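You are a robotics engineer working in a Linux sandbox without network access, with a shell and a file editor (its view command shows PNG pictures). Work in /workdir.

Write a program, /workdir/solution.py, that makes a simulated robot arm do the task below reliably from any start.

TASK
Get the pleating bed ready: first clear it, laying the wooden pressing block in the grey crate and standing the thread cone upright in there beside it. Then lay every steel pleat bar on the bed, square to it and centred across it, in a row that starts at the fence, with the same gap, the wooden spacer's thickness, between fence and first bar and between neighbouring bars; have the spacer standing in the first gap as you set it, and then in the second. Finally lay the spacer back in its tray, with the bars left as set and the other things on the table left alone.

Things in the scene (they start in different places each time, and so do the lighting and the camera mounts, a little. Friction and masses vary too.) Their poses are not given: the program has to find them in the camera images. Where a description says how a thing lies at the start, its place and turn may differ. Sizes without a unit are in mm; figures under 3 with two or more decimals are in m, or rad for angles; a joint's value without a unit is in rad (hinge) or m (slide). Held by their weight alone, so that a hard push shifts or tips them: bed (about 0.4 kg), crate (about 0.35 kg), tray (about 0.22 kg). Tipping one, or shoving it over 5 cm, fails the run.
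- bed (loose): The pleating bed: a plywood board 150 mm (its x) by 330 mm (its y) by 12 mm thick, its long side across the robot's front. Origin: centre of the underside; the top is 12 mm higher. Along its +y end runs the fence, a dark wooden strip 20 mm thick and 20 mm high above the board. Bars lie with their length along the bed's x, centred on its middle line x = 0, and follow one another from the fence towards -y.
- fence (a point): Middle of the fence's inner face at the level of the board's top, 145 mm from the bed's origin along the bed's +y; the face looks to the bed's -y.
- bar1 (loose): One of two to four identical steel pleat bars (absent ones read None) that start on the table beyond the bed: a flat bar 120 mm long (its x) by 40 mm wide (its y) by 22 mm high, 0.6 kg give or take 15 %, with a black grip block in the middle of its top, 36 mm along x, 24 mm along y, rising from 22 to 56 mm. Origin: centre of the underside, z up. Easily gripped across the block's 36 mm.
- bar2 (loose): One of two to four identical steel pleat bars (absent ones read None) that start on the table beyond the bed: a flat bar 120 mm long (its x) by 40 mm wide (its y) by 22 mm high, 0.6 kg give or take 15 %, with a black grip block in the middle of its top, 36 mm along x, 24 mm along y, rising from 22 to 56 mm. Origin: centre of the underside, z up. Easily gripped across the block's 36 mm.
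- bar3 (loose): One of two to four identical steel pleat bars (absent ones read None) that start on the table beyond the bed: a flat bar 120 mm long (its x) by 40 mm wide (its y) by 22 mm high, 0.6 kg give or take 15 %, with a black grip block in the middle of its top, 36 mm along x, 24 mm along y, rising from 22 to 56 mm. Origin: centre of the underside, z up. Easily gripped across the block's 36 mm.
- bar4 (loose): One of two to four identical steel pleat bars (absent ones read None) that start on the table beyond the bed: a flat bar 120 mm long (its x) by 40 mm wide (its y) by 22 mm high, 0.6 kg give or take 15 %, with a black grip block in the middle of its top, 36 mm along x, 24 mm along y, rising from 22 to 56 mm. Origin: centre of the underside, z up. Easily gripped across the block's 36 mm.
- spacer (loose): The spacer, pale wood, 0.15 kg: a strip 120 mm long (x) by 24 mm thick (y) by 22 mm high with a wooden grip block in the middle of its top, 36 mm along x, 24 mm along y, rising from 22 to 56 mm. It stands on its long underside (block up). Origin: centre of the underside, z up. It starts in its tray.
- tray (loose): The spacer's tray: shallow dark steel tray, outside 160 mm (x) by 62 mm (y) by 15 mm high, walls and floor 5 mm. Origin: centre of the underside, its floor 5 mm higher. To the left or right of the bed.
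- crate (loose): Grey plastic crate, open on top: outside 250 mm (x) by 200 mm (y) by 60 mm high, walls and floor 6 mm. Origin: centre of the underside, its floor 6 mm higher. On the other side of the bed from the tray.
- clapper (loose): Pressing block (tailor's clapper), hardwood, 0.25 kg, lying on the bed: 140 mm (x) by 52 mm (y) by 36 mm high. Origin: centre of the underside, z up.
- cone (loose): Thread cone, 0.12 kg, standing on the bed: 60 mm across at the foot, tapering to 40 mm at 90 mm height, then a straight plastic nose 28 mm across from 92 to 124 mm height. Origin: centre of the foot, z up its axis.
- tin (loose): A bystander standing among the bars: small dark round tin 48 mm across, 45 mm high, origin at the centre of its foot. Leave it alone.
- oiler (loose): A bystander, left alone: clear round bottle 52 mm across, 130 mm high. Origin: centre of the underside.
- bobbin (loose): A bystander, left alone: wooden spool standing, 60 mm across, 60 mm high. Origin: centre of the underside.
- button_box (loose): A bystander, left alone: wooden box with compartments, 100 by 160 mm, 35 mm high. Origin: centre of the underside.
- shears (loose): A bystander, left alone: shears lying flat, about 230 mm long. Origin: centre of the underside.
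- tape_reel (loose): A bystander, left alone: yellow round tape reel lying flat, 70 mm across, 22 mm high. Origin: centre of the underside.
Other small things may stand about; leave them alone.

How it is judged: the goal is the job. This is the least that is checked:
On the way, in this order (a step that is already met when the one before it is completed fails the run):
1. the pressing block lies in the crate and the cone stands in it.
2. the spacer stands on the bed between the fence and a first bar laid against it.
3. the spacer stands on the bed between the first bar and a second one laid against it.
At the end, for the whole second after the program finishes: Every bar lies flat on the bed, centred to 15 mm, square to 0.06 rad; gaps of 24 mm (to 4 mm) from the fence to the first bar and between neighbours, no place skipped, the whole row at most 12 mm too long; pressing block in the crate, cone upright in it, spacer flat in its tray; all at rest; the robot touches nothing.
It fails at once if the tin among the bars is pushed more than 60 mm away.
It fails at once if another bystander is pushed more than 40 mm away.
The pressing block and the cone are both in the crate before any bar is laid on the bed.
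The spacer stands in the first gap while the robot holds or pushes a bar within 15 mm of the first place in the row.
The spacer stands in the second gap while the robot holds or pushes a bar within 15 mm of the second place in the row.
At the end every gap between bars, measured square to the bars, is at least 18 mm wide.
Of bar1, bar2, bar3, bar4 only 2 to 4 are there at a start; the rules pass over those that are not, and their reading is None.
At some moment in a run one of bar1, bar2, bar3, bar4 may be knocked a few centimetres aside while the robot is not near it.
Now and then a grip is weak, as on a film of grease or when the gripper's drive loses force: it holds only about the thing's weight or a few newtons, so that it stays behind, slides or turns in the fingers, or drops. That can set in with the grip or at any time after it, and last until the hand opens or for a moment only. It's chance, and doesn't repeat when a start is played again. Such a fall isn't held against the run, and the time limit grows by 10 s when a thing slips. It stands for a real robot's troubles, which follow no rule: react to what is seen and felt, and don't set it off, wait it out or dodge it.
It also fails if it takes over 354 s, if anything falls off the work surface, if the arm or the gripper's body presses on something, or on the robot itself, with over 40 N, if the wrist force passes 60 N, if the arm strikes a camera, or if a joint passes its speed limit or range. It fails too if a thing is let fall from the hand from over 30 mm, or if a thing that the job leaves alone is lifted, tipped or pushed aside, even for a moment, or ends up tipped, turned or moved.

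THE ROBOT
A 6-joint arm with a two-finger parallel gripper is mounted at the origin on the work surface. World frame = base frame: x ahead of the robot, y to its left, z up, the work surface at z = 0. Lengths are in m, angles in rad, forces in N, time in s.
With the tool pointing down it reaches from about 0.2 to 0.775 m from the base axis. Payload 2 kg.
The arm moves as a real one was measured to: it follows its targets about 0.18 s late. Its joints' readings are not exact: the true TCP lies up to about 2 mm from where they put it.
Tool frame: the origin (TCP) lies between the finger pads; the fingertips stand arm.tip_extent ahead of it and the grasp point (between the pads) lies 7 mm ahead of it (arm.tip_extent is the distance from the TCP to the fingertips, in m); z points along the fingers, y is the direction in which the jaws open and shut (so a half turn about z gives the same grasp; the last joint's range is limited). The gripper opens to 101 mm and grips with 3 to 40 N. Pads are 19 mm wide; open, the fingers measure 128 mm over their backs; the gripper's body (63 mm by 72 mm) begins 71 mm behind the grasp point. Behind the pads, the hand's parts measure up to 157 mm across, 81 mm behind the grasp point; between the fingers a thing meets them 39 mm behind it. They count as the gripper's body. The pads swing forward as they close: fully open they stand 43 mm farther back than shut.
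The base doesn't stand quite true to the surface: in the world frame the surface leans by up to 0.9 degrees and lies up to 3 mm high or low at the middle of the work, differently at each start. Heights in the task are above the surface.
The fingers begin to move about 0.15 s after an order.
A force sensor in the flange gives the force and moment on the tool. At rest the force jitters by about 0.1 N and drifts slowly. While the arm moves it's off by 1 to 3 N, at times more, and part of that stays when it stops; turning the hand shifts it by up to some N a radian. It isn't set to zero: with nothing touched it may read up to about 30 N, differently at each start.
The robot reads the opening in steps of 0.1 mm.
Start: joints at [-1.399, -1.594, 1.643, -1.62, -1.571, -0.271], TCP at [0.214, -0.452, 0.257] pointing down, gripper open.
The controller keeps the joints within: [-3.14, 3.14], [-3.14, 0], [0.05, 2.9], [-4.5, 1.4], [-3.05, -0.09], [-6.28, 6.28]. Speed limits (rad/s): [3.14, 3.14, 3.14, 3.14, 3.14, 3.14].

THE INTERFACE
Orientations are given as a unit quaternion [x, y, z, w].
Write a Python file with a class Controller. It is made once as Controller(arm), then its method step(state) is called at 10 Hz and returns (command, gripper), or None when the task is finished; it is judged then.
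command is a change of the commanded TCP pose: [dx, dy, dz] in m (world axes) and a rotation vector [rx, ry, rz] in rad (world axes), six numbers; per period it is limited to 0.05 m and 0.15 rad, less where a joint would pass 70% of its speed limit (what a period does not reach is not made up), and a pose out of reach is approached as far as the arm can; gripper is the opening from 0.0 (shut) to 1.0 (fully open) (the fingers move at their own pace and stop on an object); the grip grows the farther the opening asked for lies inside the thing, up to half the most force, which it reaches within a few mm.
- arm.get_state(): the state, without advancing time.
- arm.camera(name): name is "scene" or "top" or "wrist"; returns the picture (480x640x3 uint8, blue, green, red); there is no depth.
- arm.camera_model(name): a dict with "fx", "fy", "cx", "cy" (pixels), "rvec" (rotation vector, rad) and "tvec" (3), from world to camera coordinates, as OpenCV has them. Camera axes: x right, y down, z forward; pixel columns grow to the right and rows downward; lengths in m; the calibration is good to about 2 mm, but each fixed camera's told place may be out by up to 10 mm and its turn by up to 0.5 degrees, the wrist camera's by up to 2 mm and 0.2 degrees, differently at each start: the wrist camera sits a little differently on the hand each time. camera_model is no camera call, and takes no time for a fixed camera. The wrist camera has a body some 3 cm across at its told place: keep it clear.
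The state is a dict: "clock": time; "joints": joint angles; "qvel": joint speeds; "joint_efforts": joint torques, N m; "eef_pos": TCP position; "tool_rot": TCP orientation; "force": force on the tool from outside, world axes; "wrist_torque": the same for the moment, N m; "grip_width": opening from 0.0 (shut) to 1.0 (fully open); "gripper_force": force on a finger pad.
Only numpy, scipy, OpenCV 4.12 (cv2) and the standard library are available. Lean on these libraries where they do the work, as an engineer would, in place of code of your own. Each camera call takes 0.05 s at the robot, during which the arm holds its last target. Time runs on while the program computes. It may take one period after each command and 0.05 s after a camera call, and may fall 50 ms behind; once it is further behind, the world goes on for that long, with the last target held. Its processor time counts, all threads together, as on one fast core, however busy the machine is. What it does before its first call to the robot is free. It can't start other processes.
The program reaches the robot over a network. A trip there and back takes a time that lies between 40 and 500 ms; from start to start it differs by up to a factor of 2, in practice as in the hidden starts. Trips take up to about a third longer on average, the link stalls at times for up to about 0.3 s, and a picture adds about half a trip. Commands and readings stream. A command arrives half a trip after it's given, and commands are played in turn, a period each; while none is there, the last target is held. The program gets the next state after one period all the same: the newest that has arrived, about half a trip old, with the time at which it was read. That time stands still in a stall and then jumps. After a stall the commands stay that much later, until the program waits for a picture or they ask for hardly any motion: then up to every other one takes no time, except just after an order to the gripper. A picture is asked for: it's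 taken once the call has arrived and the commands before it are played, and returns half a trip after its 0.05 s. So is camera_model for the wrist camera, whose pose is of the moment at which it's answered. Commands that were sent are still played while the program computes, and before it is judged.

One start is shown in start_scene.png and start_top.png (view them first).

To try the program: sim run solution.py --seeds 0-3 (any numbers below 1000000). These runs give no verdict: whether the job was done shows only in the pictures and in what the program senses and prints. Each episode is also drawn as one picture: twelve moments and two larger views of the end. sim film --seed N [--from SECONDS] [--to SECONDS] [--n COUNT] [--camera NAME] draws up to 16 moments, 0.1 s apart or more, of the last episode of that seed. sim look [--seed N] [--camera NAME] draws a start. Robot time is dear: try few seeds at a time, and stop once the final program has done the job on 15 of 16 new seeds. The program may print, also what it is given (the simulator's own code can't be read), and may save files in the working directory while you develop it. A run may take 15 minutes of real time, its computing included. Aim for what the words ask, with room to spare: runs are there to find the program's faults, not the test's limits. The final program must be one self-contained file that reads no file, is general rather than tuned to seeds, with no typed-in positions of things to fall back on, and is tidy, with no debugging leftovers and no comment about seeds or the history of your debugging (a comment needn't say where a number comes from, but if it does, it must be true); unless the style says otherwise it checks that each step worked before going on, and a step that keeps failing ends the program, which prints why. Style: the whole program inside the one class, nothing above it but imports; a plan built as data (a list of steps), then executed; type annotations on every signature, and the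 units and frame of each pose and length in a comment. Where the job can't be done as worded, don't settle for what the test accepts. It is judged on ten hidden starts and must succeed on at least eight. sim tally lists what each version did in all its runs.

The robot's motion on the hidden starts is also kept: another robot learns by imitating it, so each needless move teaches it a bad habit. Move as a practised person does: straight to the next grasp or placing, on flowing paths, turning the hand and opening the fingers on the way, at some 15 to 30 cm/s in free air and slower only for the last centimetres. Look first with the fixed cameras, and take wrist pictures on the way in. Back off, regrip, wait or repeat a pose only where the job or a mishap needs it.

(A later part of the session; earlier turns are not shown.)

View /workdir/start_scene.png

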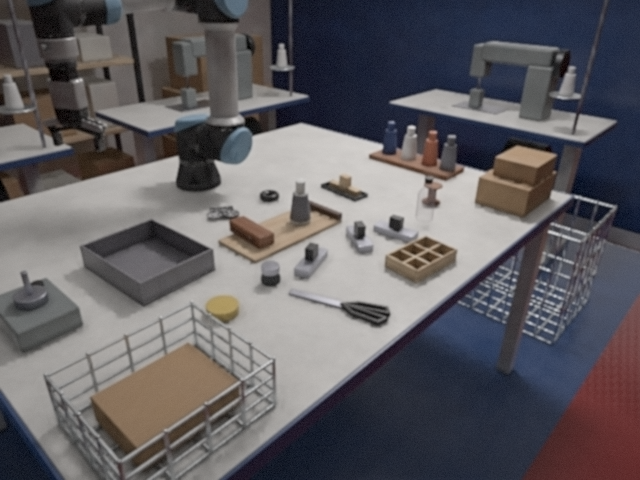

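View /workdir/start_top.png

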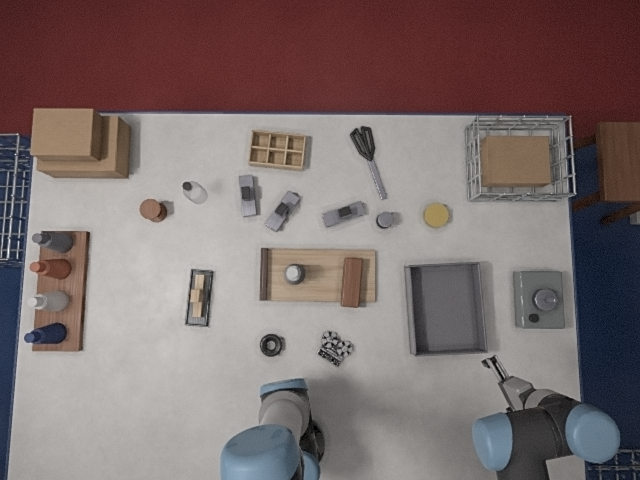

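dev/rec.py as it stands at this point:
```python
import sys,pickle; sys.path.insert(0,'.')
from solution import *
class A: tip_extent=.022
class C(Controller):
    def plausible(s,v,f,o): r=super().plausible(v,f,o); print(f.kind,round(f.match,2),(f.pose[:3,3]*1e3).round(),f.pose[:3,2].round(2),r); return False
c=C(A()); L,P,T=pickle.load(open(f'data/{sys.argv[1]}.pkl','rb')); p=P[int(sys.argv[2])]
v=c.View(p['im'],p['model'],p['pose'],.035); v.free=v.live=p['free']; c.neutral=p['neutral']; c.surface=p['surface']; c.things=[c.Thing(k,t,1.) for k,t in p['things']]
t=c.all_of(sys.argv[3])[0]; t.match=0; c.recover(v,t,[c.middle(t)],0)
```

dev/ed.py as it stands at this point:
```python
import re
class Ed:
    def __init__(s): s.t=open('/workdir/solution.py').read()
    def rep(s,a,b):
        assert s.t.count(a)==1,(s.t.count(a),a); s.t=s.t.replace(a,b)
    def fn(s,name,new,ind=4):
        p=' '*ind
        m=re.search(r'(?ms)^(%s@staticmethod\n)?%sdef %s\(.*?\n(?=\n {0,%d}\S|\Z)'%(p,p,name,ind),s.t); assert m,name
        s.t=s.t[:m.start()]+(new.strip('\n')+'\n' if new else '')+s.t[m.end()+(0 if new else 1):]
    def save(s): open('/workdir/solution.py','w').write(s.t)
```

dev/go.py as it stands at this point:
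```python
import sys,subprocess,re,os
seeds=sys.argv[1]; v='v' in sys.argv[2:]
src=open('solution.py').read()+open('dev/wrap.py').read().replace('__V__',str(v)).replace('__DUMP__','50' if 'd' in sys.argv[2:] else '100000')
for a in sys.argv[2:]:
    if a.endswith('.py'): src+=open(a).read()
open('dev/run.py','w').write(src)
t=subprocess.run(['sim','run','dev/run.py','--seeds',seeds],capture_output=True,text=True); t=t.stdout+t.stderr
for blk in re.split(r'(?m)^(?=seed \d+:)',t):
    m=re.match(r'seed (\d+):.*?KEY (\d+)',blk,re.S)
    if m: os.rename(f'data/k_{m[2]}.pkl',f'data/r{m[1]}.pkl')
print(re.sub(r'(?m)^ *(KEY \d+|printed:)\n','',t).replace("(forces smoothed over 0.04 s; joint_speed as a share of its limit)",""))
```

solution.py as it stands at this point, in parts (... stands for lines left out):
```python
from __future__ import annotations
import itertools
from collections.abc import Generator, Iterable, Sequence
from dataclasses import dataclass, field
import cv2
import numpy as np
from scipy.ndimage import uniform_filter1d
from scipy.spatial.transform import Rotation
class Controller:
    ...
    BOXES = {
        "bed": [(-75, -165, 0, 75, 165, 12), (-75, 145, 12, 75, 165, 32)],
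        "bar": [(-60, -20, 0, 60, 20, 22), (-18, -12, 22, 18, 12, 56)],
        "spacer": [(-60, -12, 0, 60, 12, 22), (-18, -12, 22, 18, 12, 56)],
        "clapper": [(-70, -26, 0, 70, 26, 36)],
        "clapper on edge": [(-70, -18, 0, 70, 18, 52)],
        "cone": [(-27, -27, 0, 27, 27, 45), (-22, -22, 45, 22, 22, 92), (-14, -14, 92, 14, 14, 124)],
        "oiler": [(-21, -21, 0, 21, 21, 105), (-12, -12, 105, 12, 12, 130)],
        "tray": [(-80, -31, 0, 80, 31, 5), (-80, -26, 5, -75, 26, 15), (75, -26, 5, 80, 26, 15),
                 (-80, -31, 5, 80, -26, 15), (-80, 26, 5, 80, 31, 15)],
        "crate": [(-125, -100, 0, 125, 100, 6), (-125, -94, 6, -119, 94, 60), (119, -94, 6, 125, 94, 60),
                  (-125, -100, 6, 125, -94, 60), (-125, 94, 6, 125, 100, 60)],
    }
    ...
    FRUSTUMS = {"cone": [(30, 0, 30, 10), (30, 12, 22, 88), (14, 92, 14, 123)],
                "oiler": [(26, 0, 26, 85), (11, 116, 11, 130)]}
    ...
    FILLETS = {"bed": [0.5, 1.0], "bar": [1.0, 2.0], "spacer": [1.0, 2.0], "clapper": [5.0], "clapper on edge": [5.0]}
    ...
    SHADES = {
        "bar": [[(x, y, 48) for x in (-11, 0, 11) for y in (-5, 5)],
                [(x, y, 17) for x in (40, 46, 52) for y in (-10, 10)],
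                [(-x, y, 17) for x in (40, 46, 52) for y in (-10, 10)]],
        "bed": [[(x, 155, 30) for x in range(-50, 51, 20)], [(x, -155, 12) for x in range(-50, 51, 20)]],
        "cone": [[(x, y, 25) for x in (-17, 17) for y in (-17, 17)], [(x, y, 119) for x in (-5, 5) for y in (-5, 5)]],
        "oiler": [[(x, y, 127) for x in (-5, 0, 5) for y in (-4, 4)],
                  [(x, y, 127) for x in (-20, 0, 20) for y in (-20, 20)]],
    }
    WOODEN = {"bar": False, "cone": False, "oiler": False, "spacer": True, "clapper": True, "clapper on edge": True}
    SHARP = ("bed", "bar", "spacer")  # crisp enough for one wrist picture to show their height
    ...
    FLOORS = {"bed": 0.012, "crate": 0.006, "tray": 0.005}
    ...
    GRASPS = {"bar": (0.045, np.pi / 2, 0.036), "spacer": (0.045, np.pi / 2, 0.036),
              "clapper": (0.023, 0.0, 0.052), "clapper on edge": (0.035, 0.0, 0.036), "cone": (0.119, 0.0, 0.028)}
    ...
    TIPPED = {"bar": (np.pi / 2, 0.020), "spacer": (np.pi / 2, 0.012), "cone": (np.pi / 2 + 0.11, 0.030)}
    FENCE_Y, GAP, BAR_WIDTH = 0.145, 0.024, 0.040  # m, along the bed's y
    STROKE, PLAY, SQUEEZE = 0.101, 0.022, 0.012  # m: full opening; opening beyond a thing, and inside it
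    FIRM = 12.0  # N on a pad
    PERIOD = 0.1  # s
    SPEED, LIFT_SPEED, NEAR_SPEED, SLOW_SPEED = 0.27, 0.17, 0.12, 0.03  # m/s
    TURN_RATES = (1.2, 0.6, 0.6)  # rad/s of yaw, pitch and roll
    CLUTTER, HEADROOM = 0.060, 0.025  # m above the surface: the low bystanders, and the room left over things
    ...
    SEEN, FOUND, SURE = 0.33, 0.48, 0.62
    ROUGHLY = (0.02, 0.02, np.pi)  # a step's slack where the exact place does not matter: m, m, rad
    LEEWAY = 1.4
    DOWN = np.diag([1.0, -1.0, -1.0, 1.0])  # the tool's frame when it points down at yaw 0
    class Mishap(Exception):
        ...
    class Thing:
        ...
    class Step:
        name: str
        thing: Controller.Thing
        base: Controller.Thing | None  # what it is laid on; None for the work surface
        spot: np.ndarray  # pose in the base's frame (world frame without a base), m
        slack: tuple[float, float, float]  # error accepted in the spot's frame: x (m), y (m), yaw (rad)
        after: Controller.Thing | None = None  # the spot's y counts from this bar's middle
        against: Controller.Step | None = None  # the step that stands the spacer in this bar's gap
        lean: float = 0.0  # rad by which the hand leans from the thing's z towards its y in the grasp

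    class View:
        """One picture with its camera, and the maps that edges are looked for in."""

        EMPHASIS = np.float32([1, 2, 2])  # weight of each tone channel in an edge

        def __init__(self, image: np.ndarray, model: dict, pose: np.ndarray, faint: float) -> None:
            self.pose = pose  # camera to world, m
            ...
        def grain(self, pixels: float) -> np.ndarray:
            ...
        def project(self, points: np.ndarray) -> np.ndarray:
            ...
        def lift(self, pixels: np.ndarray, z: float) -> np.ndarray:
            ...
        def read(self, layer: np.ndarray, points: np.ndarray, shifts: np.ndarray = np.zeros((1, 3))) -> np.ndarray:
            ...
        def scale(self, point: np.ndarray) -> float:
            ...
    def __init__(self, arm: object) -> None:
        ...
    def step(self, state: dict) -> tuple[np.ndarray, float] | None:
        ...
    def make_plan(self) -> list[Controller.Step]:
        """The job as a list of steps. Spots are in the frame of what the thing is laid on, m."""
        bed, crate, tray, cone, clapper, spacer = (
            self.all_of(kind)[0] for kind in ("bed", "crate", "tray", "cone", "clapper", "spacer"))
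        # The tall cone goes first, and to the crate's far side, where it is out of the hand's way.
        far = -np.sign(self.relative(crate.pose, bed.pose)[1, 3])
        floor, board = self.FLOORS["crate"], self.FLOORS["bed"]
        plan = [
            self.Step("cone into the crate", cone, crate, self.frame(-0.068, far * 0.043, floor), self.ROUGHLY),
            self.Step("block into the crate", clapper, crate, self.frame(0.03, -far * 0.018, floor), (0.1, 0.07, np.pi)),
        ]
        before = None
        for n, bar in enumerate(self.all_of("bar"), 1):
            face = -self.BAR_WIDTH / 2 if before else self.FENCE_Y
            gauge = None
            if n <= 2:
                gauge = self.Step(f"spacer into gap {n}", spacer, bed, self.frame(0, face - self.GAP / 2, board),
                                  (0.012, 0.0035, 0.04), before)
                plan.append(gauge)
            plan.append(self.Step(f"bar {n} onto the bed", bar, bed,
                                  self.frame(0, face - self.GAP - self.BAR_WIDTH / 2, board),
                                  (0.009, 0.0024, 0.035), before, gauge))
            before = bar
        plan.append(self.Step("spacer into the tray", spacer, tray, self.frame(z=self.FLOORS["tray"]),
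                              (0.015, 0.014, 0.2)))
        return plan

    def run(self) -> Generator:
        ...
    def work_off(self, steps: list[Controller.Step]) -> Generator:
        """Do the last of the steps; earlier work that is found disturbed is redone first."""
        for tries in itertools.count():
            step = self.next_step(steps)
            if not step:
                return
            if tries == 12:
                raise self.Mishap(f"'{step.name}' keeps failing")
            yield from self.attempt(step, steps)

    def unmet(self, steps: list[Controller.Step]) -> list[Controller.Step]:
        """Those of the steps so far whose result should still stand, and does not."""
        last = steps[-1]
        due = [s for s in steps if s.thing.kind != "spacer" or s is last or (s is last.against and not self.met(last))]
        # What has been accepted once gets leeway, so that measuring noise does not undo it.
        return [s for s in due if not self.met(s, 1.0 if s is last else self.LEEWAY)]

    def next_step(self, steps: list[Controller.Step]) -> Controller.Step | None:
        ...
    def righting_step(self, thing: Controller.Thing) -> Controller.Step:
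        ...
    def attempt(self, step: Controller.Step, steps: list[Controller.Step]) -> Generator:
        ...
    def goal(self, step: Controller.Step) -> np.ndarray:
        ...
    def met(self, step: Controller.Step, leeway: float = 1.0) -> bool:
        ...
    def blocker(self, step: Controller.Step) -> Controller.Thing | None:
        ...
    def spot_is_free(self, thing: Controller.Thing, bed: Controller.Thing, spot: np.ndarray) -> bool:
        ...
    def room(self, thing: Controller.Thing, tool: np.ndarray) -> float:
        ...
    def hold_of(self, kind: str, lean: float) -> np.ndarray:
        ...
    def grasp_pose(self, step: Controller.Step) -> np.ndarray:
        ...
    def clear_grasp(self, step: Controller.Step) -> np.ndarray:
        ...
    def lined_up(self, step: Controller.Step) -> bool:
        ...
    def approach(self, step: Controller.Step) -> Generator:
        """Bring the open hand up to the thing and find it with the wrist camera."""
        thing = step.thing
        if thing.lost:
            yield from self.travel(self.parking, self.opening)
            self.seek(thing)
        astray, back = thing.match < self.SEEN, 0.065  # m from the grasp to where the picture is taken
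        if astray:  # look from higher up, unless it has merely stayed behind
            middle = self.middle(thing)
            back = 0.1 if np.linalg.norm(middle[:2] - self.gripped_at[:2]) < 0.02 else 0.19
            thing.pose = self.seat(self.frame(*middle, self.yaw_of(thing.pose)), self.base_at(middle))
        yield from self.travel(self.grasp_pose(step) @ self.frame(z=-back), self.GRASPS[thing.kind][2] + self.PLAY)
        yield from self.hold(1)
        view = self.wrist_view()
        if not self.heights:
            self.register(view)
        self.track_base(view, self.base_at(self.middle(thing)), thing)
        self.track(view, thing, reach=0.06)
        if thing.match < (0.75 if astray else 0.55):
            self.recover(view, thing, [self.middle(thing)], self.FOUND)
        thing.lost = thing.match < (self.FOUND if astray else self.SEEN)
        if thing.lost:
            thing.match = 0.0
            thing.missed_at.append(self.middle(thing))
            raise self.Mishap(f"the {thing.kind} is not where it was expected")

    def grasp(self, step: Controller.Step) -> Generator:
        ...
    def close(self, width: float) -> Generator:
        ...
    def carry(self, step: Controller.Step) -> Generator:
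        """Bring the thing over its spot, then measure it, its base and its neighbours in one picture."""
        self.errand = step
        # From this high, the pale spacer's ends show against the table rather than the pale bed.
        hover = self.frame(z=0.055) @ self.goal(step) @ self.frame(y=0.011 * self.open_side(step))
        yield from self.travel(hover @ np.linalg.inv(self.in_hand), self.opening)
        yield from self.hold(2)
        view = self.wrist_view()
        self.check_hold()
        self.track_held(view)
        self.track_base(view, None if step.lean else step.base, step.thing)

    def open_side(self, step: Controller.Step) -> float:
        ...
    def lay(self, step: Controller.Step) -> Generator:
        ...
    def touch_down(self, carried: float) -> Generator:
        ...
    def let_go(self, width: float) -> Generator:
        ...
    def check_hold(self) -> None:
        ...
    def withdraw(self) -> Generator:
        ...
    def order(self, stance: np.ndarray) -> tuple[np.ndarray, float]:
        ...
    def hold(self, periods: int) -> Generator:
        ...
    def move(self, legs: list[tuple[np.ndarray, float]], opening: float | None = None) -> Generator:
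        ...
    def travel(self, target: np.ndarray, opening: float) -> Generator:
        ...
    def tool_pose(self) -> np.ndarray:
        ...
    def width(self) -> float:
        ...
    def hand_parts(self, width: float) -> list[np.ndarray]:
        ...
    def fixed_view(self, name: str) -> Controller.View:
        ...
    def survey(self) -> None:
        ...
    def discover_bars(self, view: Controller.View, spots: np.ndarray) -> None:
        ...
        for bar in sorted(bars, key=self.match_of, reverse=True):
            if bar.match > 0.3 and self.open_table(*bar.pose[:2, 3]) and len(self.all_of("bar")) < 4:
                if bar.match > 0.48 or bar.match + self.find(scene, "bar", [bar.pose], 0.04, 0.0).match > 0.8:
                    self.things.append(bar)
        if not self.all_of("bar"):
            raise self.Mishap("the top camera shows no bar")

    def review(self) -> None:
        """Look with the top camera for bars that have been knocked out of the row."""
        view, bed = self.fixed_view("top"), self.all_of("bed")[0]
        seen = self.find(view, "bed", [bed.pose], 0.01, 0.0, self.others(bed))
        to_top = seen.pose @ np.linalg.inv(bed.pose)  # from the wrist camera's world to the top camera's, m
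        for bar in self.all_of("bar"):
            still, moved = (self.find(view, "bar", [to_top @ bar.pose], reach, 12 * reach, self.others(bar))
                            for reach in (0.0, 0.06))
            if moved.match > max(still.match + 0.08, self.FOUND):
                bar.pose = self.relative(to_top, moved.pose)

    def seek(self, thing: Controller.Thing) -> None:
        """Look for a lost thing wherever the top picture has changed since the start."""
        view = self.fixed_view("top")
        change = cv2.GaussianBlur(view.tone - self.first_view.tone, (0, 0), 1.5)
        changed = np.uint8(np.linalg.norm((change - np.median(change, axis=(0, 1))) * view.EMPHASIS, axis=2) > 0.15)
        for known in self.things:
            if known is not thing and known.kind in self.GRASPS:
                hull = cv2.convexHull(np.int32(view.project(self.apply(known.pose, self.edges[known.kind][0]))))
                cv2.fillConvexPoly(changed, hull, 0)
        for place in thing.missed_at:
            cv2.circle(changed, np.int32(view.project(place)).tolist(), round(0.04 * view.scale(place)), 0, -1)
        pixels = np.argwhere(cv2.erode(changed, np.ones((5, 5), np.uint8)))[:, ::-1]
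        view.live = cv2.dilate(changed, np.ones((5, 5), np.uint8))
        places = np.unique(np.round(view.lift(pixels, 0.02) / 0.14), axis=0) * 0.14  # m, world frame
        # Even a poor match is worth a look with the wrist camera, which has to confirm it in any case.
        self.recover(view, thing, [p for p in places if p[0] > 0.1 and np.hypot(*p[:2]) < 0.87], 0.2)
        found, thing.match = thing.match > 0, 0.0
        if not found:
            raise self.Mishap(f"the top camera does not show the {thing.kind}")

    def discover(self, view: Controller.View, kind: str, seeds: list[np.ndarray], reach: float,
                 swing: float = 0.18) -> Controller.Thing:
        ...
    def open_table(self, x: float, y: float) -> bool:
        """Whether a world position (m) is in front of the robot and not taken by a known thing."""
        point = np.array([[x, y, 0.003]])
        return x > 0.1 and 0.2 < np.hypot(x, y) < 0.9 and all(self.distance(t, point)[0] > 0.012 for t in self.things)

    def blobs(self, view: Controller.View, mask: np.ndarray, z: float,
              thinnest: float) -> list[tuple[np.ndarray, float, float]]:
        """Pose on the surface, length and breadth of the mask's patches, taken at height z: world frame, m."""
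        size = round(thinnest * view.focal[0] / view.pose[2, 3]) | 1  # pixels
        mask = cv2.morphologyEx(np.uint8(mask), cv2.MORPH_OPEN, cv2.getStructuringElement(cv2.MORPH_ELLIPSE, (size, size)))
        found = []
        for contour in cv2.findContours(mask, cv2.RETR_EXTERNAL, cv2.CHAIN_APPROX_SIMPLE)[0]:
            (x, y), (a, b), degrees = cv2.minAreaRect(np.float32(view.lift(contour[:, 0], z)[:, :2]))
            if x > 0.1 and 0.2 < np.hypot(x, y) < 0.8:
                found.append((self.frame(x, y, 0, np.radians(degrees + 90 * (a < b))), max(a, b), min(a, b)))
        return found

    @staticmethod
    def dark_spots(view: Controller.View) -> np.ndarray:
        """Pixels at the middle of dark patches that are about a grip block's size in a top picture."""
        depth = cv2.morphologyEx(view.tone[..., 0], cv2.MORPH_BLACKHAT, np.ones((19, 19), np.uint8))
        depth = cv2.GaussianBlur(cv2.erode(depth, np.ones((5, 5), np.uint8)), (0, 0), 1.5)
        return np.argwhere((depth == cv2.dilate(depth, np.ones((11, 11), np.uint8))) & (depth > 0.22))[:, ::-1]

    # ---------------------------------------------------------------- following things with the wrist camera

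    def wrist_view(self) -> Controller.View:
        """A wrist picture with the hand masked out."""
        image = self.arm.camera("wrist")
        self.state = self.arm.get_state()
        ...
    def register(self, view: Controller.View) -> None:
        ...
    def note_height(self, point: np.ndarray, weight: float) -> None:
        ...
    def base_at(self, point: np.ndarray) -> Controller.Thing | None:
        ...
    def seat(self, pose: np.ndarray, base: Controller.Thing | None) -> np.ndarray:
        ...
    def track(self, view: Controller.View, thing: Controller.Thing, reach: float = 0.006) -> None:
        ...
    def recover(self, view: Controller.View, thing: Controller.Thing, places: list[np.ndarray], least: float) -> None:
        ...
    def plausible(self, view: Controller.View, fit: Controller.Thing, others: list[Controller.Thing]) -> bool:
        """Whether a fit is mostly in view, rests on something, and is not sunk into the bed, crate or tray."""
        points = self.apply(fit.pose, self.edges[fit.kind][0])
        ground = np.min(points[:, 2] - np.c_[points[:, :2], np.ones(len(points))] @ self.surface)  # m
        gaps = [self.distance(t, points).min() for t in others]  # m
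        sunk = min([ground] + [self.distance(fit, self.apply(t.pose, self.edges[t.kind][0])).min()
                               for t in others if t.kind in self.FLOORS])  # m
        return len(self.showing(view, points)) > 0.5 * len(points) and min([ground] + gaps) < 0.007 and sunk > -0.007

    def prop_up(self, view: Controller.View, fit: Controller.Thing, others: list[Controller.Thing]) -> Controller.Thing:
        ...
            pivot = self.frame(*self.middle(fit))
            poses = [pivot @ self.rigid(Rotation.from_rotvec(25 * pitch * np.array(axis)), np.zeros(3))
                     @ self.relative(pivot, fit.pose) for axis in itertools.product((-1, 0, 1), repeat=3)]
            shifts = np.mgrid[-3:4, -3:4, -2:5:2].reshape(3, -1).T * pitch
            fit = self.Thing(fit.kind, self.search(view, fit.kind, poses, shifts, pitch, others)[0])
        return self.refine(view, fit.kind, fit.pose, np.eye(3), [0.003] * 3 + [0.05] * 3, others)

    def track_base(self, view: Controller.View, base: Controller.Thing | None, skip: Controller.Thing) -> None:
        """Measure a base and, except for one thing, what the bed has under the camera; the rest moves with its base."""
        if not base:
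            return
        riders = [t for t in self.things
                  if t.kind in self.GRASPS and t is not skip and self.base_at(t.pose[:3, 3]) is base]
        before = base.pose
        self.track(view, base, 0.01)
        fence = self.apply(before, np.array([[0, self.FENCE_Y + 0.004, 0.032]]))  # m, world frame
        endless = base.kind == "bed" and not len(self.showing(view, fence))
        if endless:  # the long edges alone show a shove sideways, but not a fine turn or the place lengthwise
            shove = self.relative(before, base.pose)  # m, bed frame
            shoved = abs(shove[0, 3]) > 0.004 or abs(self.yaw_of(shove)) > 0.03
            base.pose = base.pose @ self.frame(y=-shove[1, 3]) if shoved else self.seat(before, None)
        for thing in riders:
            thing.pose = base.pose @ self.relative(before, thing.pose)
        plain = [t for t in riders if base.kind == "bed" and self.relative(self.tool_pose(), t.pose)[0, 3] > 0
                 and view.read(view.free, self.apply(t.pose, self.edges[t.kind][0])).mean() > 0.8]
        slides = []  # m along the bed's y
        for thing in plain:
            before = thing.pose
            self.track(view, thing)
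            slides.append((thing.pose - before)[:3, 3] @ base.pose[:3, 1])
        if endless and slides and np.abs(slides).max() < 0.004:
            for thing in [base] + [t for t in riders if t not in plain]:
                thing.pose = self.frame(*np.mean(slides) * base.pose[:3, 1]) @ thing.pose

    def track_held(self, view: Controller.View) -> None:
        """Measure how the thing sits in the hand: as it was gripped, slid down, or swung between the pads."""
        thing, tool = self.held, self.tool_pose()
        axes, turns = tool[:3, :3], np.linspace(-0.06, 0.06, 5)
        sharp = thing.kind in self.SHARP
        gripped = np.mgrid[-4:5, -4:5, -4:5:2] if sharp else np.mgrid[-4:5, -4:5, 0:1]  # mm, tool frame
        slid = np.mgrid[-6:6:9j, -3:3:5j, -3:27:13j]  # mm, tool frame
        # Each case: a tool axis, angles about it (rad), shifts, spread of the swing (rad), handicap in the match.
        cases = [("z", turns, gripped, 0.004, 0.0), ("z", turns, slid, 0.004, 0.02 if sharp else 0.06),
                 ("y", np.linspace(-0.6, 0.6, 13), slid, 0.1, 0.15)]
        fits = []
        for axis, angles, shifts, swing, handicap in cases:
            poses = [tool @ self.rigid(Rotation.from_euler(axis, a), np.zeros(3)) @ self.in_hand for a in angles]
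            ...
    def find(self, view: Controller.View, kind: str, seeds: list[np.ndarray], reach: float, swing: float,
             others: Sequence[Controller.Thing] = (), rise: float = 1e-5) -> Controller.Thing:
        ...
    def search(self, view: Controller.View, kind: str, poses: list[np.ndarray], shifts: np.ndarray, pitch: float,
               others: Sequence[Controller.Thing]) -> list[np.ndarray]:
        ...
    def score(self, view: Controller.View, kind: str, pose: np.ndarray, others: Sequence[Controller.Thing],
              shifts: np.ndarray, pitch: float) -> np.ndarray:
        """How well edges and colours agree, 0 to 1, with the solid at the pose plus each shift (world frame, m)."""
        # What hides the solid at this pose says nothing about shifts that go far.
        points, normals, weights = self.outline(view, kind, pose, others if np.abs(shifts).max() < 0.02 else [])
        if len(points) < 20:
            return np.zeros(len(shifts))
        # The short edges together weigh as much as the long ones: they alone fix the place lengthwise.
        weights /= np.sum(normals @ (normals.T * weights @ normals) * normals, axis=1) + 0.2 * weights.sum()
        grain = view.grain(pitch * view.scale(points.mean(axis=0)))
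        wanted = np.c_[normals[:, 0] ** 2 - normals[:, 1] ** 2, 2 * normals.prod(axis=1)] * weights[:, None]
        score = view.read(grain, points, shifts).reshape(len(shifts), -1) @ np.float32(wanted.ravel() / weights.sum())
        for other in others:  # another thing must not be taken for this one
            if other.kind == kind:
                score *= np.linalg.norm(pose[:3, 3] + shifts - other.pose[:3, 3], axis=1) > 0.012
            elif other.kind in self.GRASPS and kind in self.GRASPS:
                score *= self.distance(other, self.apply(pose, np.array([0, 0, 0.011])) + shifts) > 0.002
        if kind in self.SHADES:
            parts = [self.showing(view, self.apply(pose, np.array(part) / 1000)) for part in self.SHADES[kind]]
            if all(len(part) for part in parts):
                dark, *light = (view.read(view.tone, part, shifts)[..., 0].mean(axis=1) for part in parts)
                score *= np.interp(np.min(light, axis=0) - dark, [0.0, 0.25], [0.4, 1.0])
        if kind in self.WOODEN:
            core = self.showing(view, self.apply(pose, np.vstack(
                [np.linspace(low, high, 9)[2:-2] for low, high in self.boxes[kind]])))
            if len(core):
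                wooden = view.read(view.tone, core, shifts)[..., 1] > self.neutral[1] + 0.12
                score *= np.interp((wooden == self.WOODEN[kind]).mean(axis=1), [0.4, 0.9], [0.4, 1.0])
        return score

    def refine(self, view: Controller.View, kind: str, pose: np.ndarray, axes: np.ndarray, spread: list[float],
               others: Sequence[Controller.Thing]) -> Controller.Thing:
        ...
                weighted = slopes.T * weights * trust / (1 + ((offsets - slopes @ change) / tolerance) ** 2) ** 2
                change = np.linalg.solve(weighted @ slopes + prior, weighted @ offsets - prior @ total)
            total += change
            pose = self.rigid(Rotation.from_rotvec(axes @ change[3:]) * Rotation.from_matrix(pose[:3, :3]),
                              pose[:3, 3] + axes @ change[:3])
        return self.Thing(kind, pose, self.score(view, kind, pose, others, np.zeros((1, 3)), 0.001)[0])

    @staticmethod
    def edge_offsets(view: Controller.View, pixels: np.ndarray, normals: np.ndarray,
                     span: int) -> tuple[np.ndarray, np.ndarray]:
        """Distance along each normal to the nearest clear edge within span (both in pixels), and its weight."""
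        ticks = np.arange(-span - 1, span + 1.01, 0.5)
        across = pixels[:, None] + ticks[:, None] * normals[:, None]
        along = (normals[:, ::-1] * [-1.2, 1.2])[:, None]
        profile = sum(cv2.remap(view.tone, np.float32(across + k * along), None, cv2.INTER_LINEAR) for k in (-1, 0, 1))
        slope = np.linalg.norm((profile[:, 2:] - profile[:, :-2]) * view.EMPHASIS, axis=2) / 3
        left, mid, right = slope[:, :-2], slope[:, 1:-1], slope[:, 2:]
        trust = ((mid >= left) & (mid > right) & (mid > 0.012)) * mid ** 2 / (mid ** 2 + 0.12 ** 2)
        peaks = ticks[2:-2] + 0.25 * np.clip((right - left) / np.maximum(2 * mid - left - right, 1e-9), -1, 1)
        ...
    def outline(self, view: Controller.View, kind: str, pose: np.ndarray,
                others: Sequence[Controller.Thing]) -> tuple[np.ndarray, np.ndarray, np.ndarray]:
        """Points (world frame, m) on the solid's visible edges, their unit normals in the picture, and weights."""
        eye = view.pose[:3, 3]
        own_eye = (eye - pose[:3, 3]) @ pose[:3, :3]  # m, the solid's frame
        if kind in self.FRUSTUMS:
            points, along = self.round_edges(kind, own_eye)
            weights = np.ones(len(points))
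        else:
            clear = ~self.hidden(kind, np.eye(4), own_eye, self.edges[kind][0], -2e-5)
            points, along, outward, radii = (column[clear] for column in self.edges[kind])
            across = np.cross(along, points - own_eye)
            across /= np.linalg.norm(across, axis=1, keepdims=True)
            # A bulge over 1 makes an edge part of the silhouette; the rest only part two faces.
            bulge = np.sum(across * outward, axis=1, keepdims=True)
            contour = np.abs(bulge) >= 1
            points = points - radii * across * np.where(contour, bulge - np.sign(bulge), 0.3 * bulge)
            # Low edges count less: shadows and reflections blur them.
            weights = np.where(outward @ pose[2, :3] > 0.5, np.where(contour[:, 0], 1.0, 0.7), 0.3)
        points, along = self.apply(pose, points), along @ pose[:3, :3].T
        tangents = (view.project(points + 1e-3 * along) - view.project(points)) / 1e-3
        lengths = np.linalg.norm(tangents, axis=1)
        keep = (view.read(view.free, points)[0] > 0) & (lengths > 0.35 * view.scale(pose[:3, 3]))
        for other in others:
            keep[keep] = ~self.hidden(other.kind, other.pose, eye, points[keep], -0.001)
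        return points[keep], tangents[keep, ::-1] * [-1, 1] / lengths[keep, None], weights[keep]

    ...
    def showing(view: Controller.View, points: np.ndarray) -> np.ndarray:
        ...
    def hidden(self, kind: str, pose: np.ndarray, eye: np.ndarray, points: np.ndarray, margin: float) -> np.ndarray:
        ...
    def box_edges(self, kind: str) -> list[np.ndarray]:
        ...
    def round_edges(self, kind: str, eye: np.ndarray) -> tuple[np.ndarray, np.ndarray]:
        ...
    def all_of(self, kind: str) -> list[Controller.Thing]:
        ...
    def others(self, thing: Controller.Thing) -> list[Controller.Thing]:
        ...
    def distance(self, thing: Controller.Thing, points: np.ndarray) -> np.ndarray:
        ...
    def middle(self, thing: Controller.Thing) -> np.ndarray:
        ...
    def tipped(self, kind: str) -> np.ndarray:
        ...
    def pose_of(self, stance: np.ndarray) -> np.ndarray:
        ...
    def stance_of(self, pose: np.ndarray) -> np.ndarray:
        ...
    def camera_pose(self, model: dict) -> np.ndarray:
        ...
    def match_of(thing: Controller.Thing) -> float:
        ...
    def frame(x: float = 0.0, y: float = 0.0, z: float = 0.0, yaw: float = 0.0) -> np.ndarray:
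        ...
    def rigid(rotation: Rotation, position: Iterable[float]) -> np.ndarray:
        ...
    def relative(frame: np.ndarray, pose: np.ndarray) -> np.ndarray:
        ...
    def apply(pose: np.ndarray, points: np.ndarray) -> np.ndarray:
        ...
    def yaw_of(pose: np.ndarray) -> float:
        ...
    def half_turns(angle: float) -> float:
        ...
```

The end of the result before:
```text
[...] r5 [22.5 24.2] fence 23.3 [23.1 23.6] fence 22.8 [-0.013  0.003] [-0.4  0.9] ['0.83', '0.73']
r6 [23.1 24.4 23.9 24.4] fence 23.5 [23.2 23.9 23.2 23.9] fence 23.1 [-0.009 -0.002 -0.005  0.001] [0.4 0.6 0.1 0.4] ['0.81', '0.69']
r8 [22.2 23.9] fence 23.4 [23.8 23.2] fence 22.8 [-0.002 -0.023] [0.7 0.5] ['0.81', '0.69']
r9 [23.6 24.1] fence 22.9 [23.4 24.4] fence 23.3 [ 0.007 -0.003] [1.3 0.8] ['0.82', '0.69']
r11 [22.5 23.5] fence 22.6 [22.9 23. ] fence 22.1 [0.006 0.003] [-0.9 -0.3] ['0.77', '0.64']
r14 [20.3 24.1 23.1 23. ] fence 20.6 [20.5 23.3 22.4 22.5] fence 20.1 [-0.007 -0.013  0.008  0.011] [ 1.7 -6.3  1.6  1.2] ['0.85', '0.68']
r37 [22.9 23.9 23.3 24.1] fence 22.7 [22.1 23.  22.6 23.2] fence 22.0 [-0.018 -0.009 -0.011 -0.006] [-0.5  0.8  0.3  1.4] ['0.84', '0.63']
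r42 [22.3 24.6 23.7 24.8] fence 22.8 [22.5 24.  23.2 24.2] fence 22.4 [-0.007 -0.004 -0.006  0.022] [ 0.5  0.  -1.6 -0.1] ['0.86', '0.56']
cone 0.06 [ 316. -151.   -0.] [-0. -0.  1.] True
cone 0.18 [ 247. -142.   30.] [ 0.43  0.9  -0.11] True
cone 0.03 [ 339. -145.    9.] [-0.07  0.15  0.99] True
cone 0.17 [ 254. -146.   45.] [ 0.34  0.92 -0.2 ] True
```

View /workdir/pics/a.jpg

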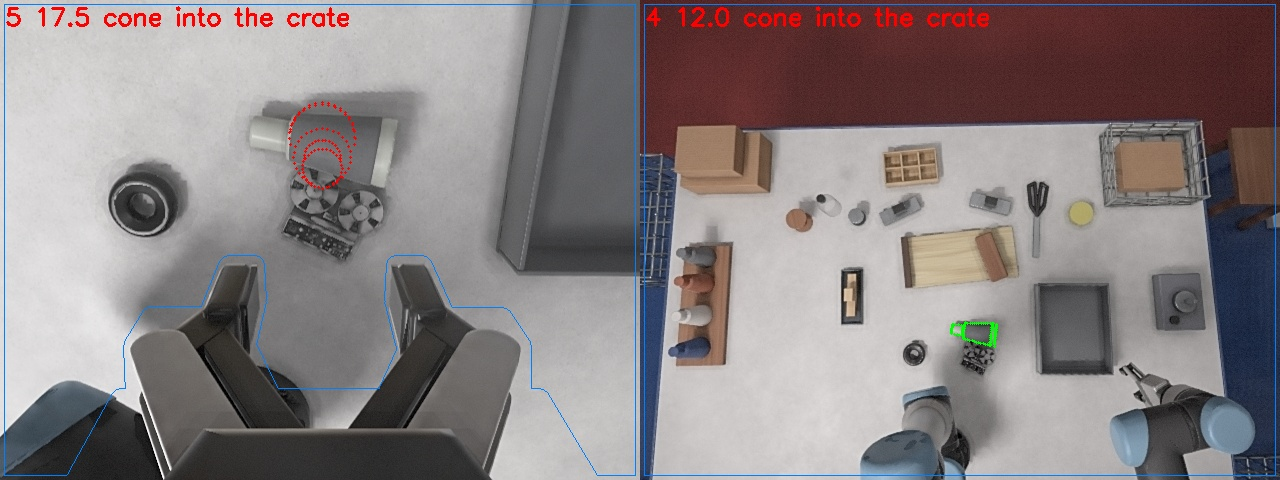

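```bash
cd /workdir; cat >> dev/rec.py <<'E'
if len(sys.argv)>4:
    T0=P[4]['fits'][0][1]
    for r in (0,.01,.03,.06,.1):
        f=c.find(v,'cone',[T0],r,0.2,[],.003); print(r,f.match,(f.pose[:3,3]*1e3).round(),[c.score(v,'cone',f.pose,[],np.zeros((1,3)),q).round(2) for q in (.001,.002,.004,.0067)])
    for part in c.SHADES['cone']: print(v.read(v.tone,c.apply(T0,np.array(part)/1e3)).round(2),c.neutral)
E
python3 dev/rec.py j1 5 cone x
```

```text
cone 0.06 [ 316. -151.   -0.] [-0. -0.  1.] True
cone 0.18 [ 247. -142.   30.] [ 0.43  0.9  -0.11] True
cone 0.03 [ 339. -145.    9.] [-0.07  0.15  0.99] True
cone 0.17 [ 254. -146.   45.] [ 0.34  0.92 -0.2 ] True
0 0.55481255 [ 315. -153.   27.] [array([0.55], dtype=float32), array([0.6], dtype=float32), array([0.52], dtype=float32), array([0.37], dtype=float32)]
0.01 0.5768081 [ 314. -153.   24.] [array([0.58], dtype=float32), array([0.6], dtype=float32), array([0.52], dtype=float32), array([0.35], dtype=float32)]
0.03 0.57901764 [ 314. -153.   24.] [array([0.58], dtype=float32), array([0.6], dtype=float32), array([0.51], dtype=float32), array([0.35], dtype=float32)]
0.06 0.5768081 [ 314. -153.   24.] [array([0.58], dtype=float32), array([0.6], dtype=float32), array([0.52], dtype=float32), array([0.35], dtype=float32)]
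0.1 0.5768081 [ 314. -153.   24.] [array([0.58], dtype=float32), array([0.6], dtype=float32), array([0.52], dtype=float32), array([0.35], dtype=float32)]
[[[ 4.55 -0.01  0.02]
  [ 4.65 -0.02  0.02]
  [ 4.85 -0.03  0.02]
  [ 4.82 -0.02  0.02]]] [5.217499   0.02355838 0.01442742]
[[[ 5.15  0.03 -0.04]
  [ 5.21  0.03 -0.04]
  [ 5.35  0.02 -0.03]
  [ 5.39  0.02 -0.03]]] [5.217499   0.02355838 0.01442742]
```

```bash
cd /workdir; cat > dev/e12.py <<'E'
from ed import Ed
e=Ed()
e.rep('''        # What hides the solid at this pose says nothing about shifts that go far.
        points, normals, weights = self.outline(view, kind, pose, others if np.abs(shifts).max() < 0.02 else [])
''','''        # What hides a small thing at this pose says nothing about shifts that go far.
        far = kind in self.GRASPS and np.abs(shifts).max() > 0.02
        points, normals, weights = self.outline(view, kind, pose, None if far else others)
''')
e.rep('''                others: Sequence[Controller.Thing]) -> tuple[np.ndarray, np.ndarray, np.ndarray]:
        """Points (world frame, m) on the solid's visible edges, their unit normals in the picture, and weights."""''','''                others: Sequence[Controller.Thing] | None) -> tuple[np.ndarray, np.ndarray, np.ndarray]:
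        """Points (world frame, m) on the solid's visible edges, their unit normals in the picture, and weights.

        With None for the others, neither they nor the hand nor the picture's border hide anything.
        """''')
e.rep('''        keep = (view.read(view.free, points)[0] > 0) & (lengths > 0.35 * view.scale(pose[:3, 3]))
        for other in others:
            keep[keep] = ~self.hidden(other.kind, other.pose, eye, points[keep], -0.001)
''','''        keep = lengths > 0.35 * view.scale(pose[:3, 3])  # edges seen end on are of no use
        if others is not None:
            keep &= view.read(view.free, points)[0] > 0
            for other in others:
                keep[keep] = ~self.hidden(other.kind, other.pose, eye, points[keep], -0.001)
''')
e.rep("(0.009, 0.0024, 0.035)","(0.008, 0.002, 0.033)")
e.rep("towards its y in the grasp\n","towards its y in the grasp\n        accepted: bool = False\n")
e.rep('''        # What has been accepted once gets leeway, so that measuring noise does not undo it.
        return [s for s in due if not self.met(s, 1.0 if s is last else self.LEEWAY)]''','''        for step in due:  # what has been accepted gets leeway, so that measuring noise does not undo it
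            step.accepted = self.met(step, self.LEEWAY if step.accepted else 1.0)
        return [step for step in due if not step.accepted]''')
e.fn('track_base','''
    def track_base(self, view: Controller.View, base: Controller.Thing | None, skip: Controller.Thing) -> None:
        """Measure a base, and on the bed the things under the camera except for one; the rest moves along."""
        if not base:
            return
        riders = [t for t in self.things
                  if t.kind in self.GRASPS and t is not self.held and self.base_at(t.pose[:3, 3]) is base]
        before = base.pose
        self.track(view, base, 0.01)
        fence = self.apply(before, np.array([[0, self.FENCE_Y + 0.004, 0.032]]))  # m, world frame
        endless = base.kind == "bed" and not len(self.showing(view, fence))
        if endless:  # the long edges alone show a shove sideways, but not a fine turn or the place lengthwise
            shove = self.relative(before, base.pose)  # m, bed frame
            shoved = abs(shove[0, 3]) > 0.004 or abs(self.yaw_of(shove)) > 0.025
            base.pose = base.pose @ self.frame(y=-shove[1, 3]) if shoved else self.seat(before, None)
        for thing in riders:
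            thing.pose = base.pose @ self.relative(before, thing.pose)
        if base.kind == "bed":
            self.track_row(view, base, riders, skip, endless)

    def track_row(self, view: Controller.View, bed: Controller.Thing, riders: list[Controller.Thing],
                  skip: Controller.Thing, endless: bool) -> None:
        """Measure the part of the row that is in plain view. Only gaps seen in this one picture may change."""
        plain = [t for t in riders if t is not skip and self.relative(self.tool_pose(), t.pose)[0, 3] > 0
                 and view.read(view.free, self.apply(t.pose, self.edges[t.kind][0])).mean() > 0.8]
        places = {t: self.relative(bed.pose, t.pose)[1, 3] for t in riders} | {bed: self.FENCE_Y}  # m, the bed's y
        slides = {} if endless else {bed: 0.0}  # m along the bed's y
        for thing in plain:
            self.track(view, thing)
            slides[thing] = self.relative(bed.pose, thing.pose)[1, 3] - places[thing]
        for thing, y in places.items():
            _, slide = min(((abs(places[t] - y), slides[t]) for t in slides), default=(0.0, 0.0))
            if thing not in slides and abs(slide) < (0.0025 if thing is bed else 0.008):  # more is a knock
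                thing.pose = self.frame(*slide * bed.pose[:3, 1]) @ thing.pose
''')
e.fn('review','''
    def review(self) -> None:
        """Look over the whole result with the top camera, for anything disturbed since it was laid."""
        view, bed = self.fixed_view("top"), self.all_of("bed")[0]
        seen = self.find(view, "bed", [bed.pose], 0.02, 0.06, self.others(bed))
        to_top = seen.pose @ np.linalg.inv(bed.pose)  # from where the bed was to where it shows: world frame, m
        for thing in self.things:
            if thing.kind == "bar":
                still, moved = (self.find(view, "bar", [to_top @ thing.pose], reach, 12 * reach, self.others(thing))
                                for reach in (0.0, 0.06))
                seen = moved if moved.match > still.match + 0.05 else still
                if seen.match >= self.FOUND:
                    thing.pose = self.relative(to_top, seen.pose)
                else:
                    thing.match = 0.0
            elif thing.kind in self.GRASPS and thing.kind != "spacer":
                thing.match = self.find(view, thing.kind, [thing.pose], 0.015, 0.0, self.others(thing)).match
''')
e.rep("            yield from self.travel(self.parking, self.opening)","            yield from self.travel(self.parking, self.STROKE)\n            yield from self.hold(2)")
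e.rep("        self.recover(view, thing, [p for p in places if p[0] > 0.1 and np.hypot(*p[:2]) < 0.87], 0.2)","        self.recover(view, thing, [p for p in places if p[0] > 0.1 and np.hypot(*p[:2]) < 0.87], 0.3)")
e.rep('''        """Whether a fit is mostly in view, rests on something, and is not sunk into the bed, crate or tray."""
''','''        """Whether a fit is in reach, mostly in view, resting on something, and not sunk into bed, crate or tray."""
        if not self.in_reach(*self.middle(fit)[:2]):
            return False
''')
e.rep("        return len(self.showing(view, points)) > 0.5 * len(points) and min([ground] + gaps) < 0.007 and sunk > -0.007","        in_view = len(self.showing(view, points)) > 0.5 * len(points)\n        return in_view and min([ground] + gaps) < 0.007 and sunk > -0.007")
e.rep("return x > 0.1 and 0.2 < np.hypot(x, y) < 0.9 and all(","return self.in_reach(x, y, 0.1) and all(")
e.rep("if x > 0.1 and 0.2 < np.hypot(x, y) < 0.8:","if self.in_reach(x, y):")
e.rep("if p[0] > 0.1 and np.hypot(*p[:2]) < 0.87]","if self.in_reach(*p[:2], 0.07)]")
e.rep('''    @staticmethod
    def match_of''','''    @staticmethod
    def in_reach(x: float, y: float, margin: float = 0.0) -> bool:
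        """Whether a world position (m) lies ahead of the robot and within its reach plus a margin (m)."""
        return x > 0.12 and 0.2 < np.hypot(x, y) < 0.8 + margin

    @staticmethod
    def match_of''')
e.rep("        if thing.match < (0.75 if astray else 0.55):","        if thing.match < (0.75 if astray and not stayed else 0.55):")
e.rep('''        astray, back = thing.match < self.SEEN, 0.065  # m from the grasp to where the picture is taken
        if astray:  # look from higher up, unless it has merely stayed behind
            middle = self.middle(thing)
            back = 0.1 if np.linalg.norm(middle[:2] - self.gripped_at[:2]) < 0.02 else 0.19
''','''        middle = self.middle(thing)  # m, world frame
        astray, stayed = thing.match < self.SEEN, np.linalg.norm(middle[:2] - self.gripped_at[:2]) < 0.02
        back = 0.065 if not astray else 0.1 if stayed else 0.19  # m from the grasp to where the picture is taken
        if astray:
''')
e.rep("            if tries == 12:","            if tries == 16 or len(step.thing.missed_at) > 3:")
e.rep('''        if not found:
''','''        if not found:
            thing.missed_at.append(self.middle(thing))
''')
e.save()
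E
(cd dev; python3 e12.py); python3 dev/rec.py j1 5 cone; OMP_NUM_THREADS=1 python3 dev/t1.py | awk '{printf "%s:%s ",$1,$NF}'; echo; python3 dev/go.py 14,7,10,12,13,15
```

```text
cone 0.06 [ 316. -151.   -0.] [-0. -0.  1.] True
cone 0.18 [ 247. -142.   30.] [ 0.43  0.9  -0.11] True
cone 0.03 [ 339. -145.    9.] [-0.07  0.15  0.99] True
cone 0.17 [ 254. -146.   45.] [ 0.34  0.92 -0.2 ] True

seed 14: ran (94.3 s, 4.64 s of it while the program computed)
  peaks : {'wrist_N': 17.61, 'joint_speed': 0.43}
       wrist gaps [21.8 23.1 24.2 24.3] x [ 0.9 -7.   1.3  0.5] yaw [-0.022 -0.011  0.011 -0.001]
       top gaps [-253.6  233.9   24.1   22.5   23.3] [0.86 0.86 0.71 0.76 0.76 0.81 0.81 0.78 0.79 0.8  0.82]
    Done: the bed is ready.
seed 7: ran (78.43 s, 3.99 s of it while the program computed)
  peaks : {'wrist_N': 17.05, 'joint_speed': 0.45}
       wrist gaps [24.5 23.4 24.9] x [1.6 0.6 0.2] yaw [0.018 0.013 0.002]
       top gaps [ 589.9 -606.8   23.4   23.5] [0.89 0.86 0.65 0.74 0.74 0.75 0.76 0.76 0.77]
    Done: the bed is ready.
seed 10: ran (77.38 s, 3.77 s of it while the program computed)
  peaks : {'wrist_N': 15.11, 'joint_speed': 0.27}
       wrist gaps [22.6 24.6 24.2] x [1.8 1.4 0.5] yaw [ 0.009  0.005 -0.001]
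       top gaps [ 503.2 -521.1   24.1   23.4] [0.85 0.84 0.68 0.73 0.75 0.75 0.76 0.8  0.81]
    Done: the bed is ready.
seed 12: ran (78.27 s, 4.09 s of it while the program computed)
  peaks : {'wrist_N': 15.36, 'joint_speed': 0.25}
    35.3 s, bar 1 onto the bed: the bar slipped out of the fingers.
       wrist gaps [24.8 25.3 25.4] x [1.3 1.4 0.5] yaw [-0.004  0.007 -0.003]
       top gaps [ 527.7 -543.1   24.5   23. ] [0.86 0.83 0.64 0.8  0.8  0.81 0.82 0.81 0.82]
    Done: the bed is ready.
seed 13: ran (81.89 s, 4.16 s of it while the program computed)
  peaks : {'wrist_N': 25.77, 'joint_speed': 0.28}
    29.5 s, spacer into gap 1: the spacer slipped out of the fingers.
       wrist gaps [23.9 24.7 25. ] x [0.8 1.2 0.4] yaw [-0.001  0.002  0.002]
       top gaps [ 609.1 -626.3   24.5   24.9] [0.87 0.83 0.61 0.77 0.77 0.8  0.8  0.84 0.84]
    Done: the bed is ready.
seed 15: ran (78.48 s, 3.72 s of it while the program computed)
  peaks : {'wrist_N': 12.74, 'joint_speed': 0.41}
    25.6 s, spacer into gap 1: the spacer slipped out of the fingers.
       wrist gaps [23.8 24.8 24. ] x [1.  1.2 0. ] yaw [-0.003  0.004  0.   ]
       top gaps [-232.3  215.1   24.    23.7] [0.82 0.82 0.64 0.79 0.79 0.74 0.75 0.81 0.82]
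    Done: the bed is ready.
seed 7 drawn, picture: /workdir/pics/film_81_7.png
seed 10 drawn, picture: /workdir/pics/film_81_10.png
seed 12 drawn, picture: /workdir/pics/film_81_12.png
seed 13 drawn, picture: /workdir/pics/film_81_13.png
seed 14 drawn, picture: /workdir/pics/film_81_14.png
seed 15 drawn, picture: /workdir/pics/film_81_15.png
6 run

Traceback (most recent call last):
  File "/workdir/dev/t1.py", line 23, in <module>
    print(i,'%.2f'%(time.process_time()-t),' | '.join(k+' '+' '.join('%.2f'%t for t in sorted(v)[::-1][:6 if k=='bar' else 1]) for k,v in c.rec.items()),c.sc,len(c.all_of('bar')))
                                                                                                                                                         ^^^^
AttributeError: 'C' object has no attribute 'sc'
```

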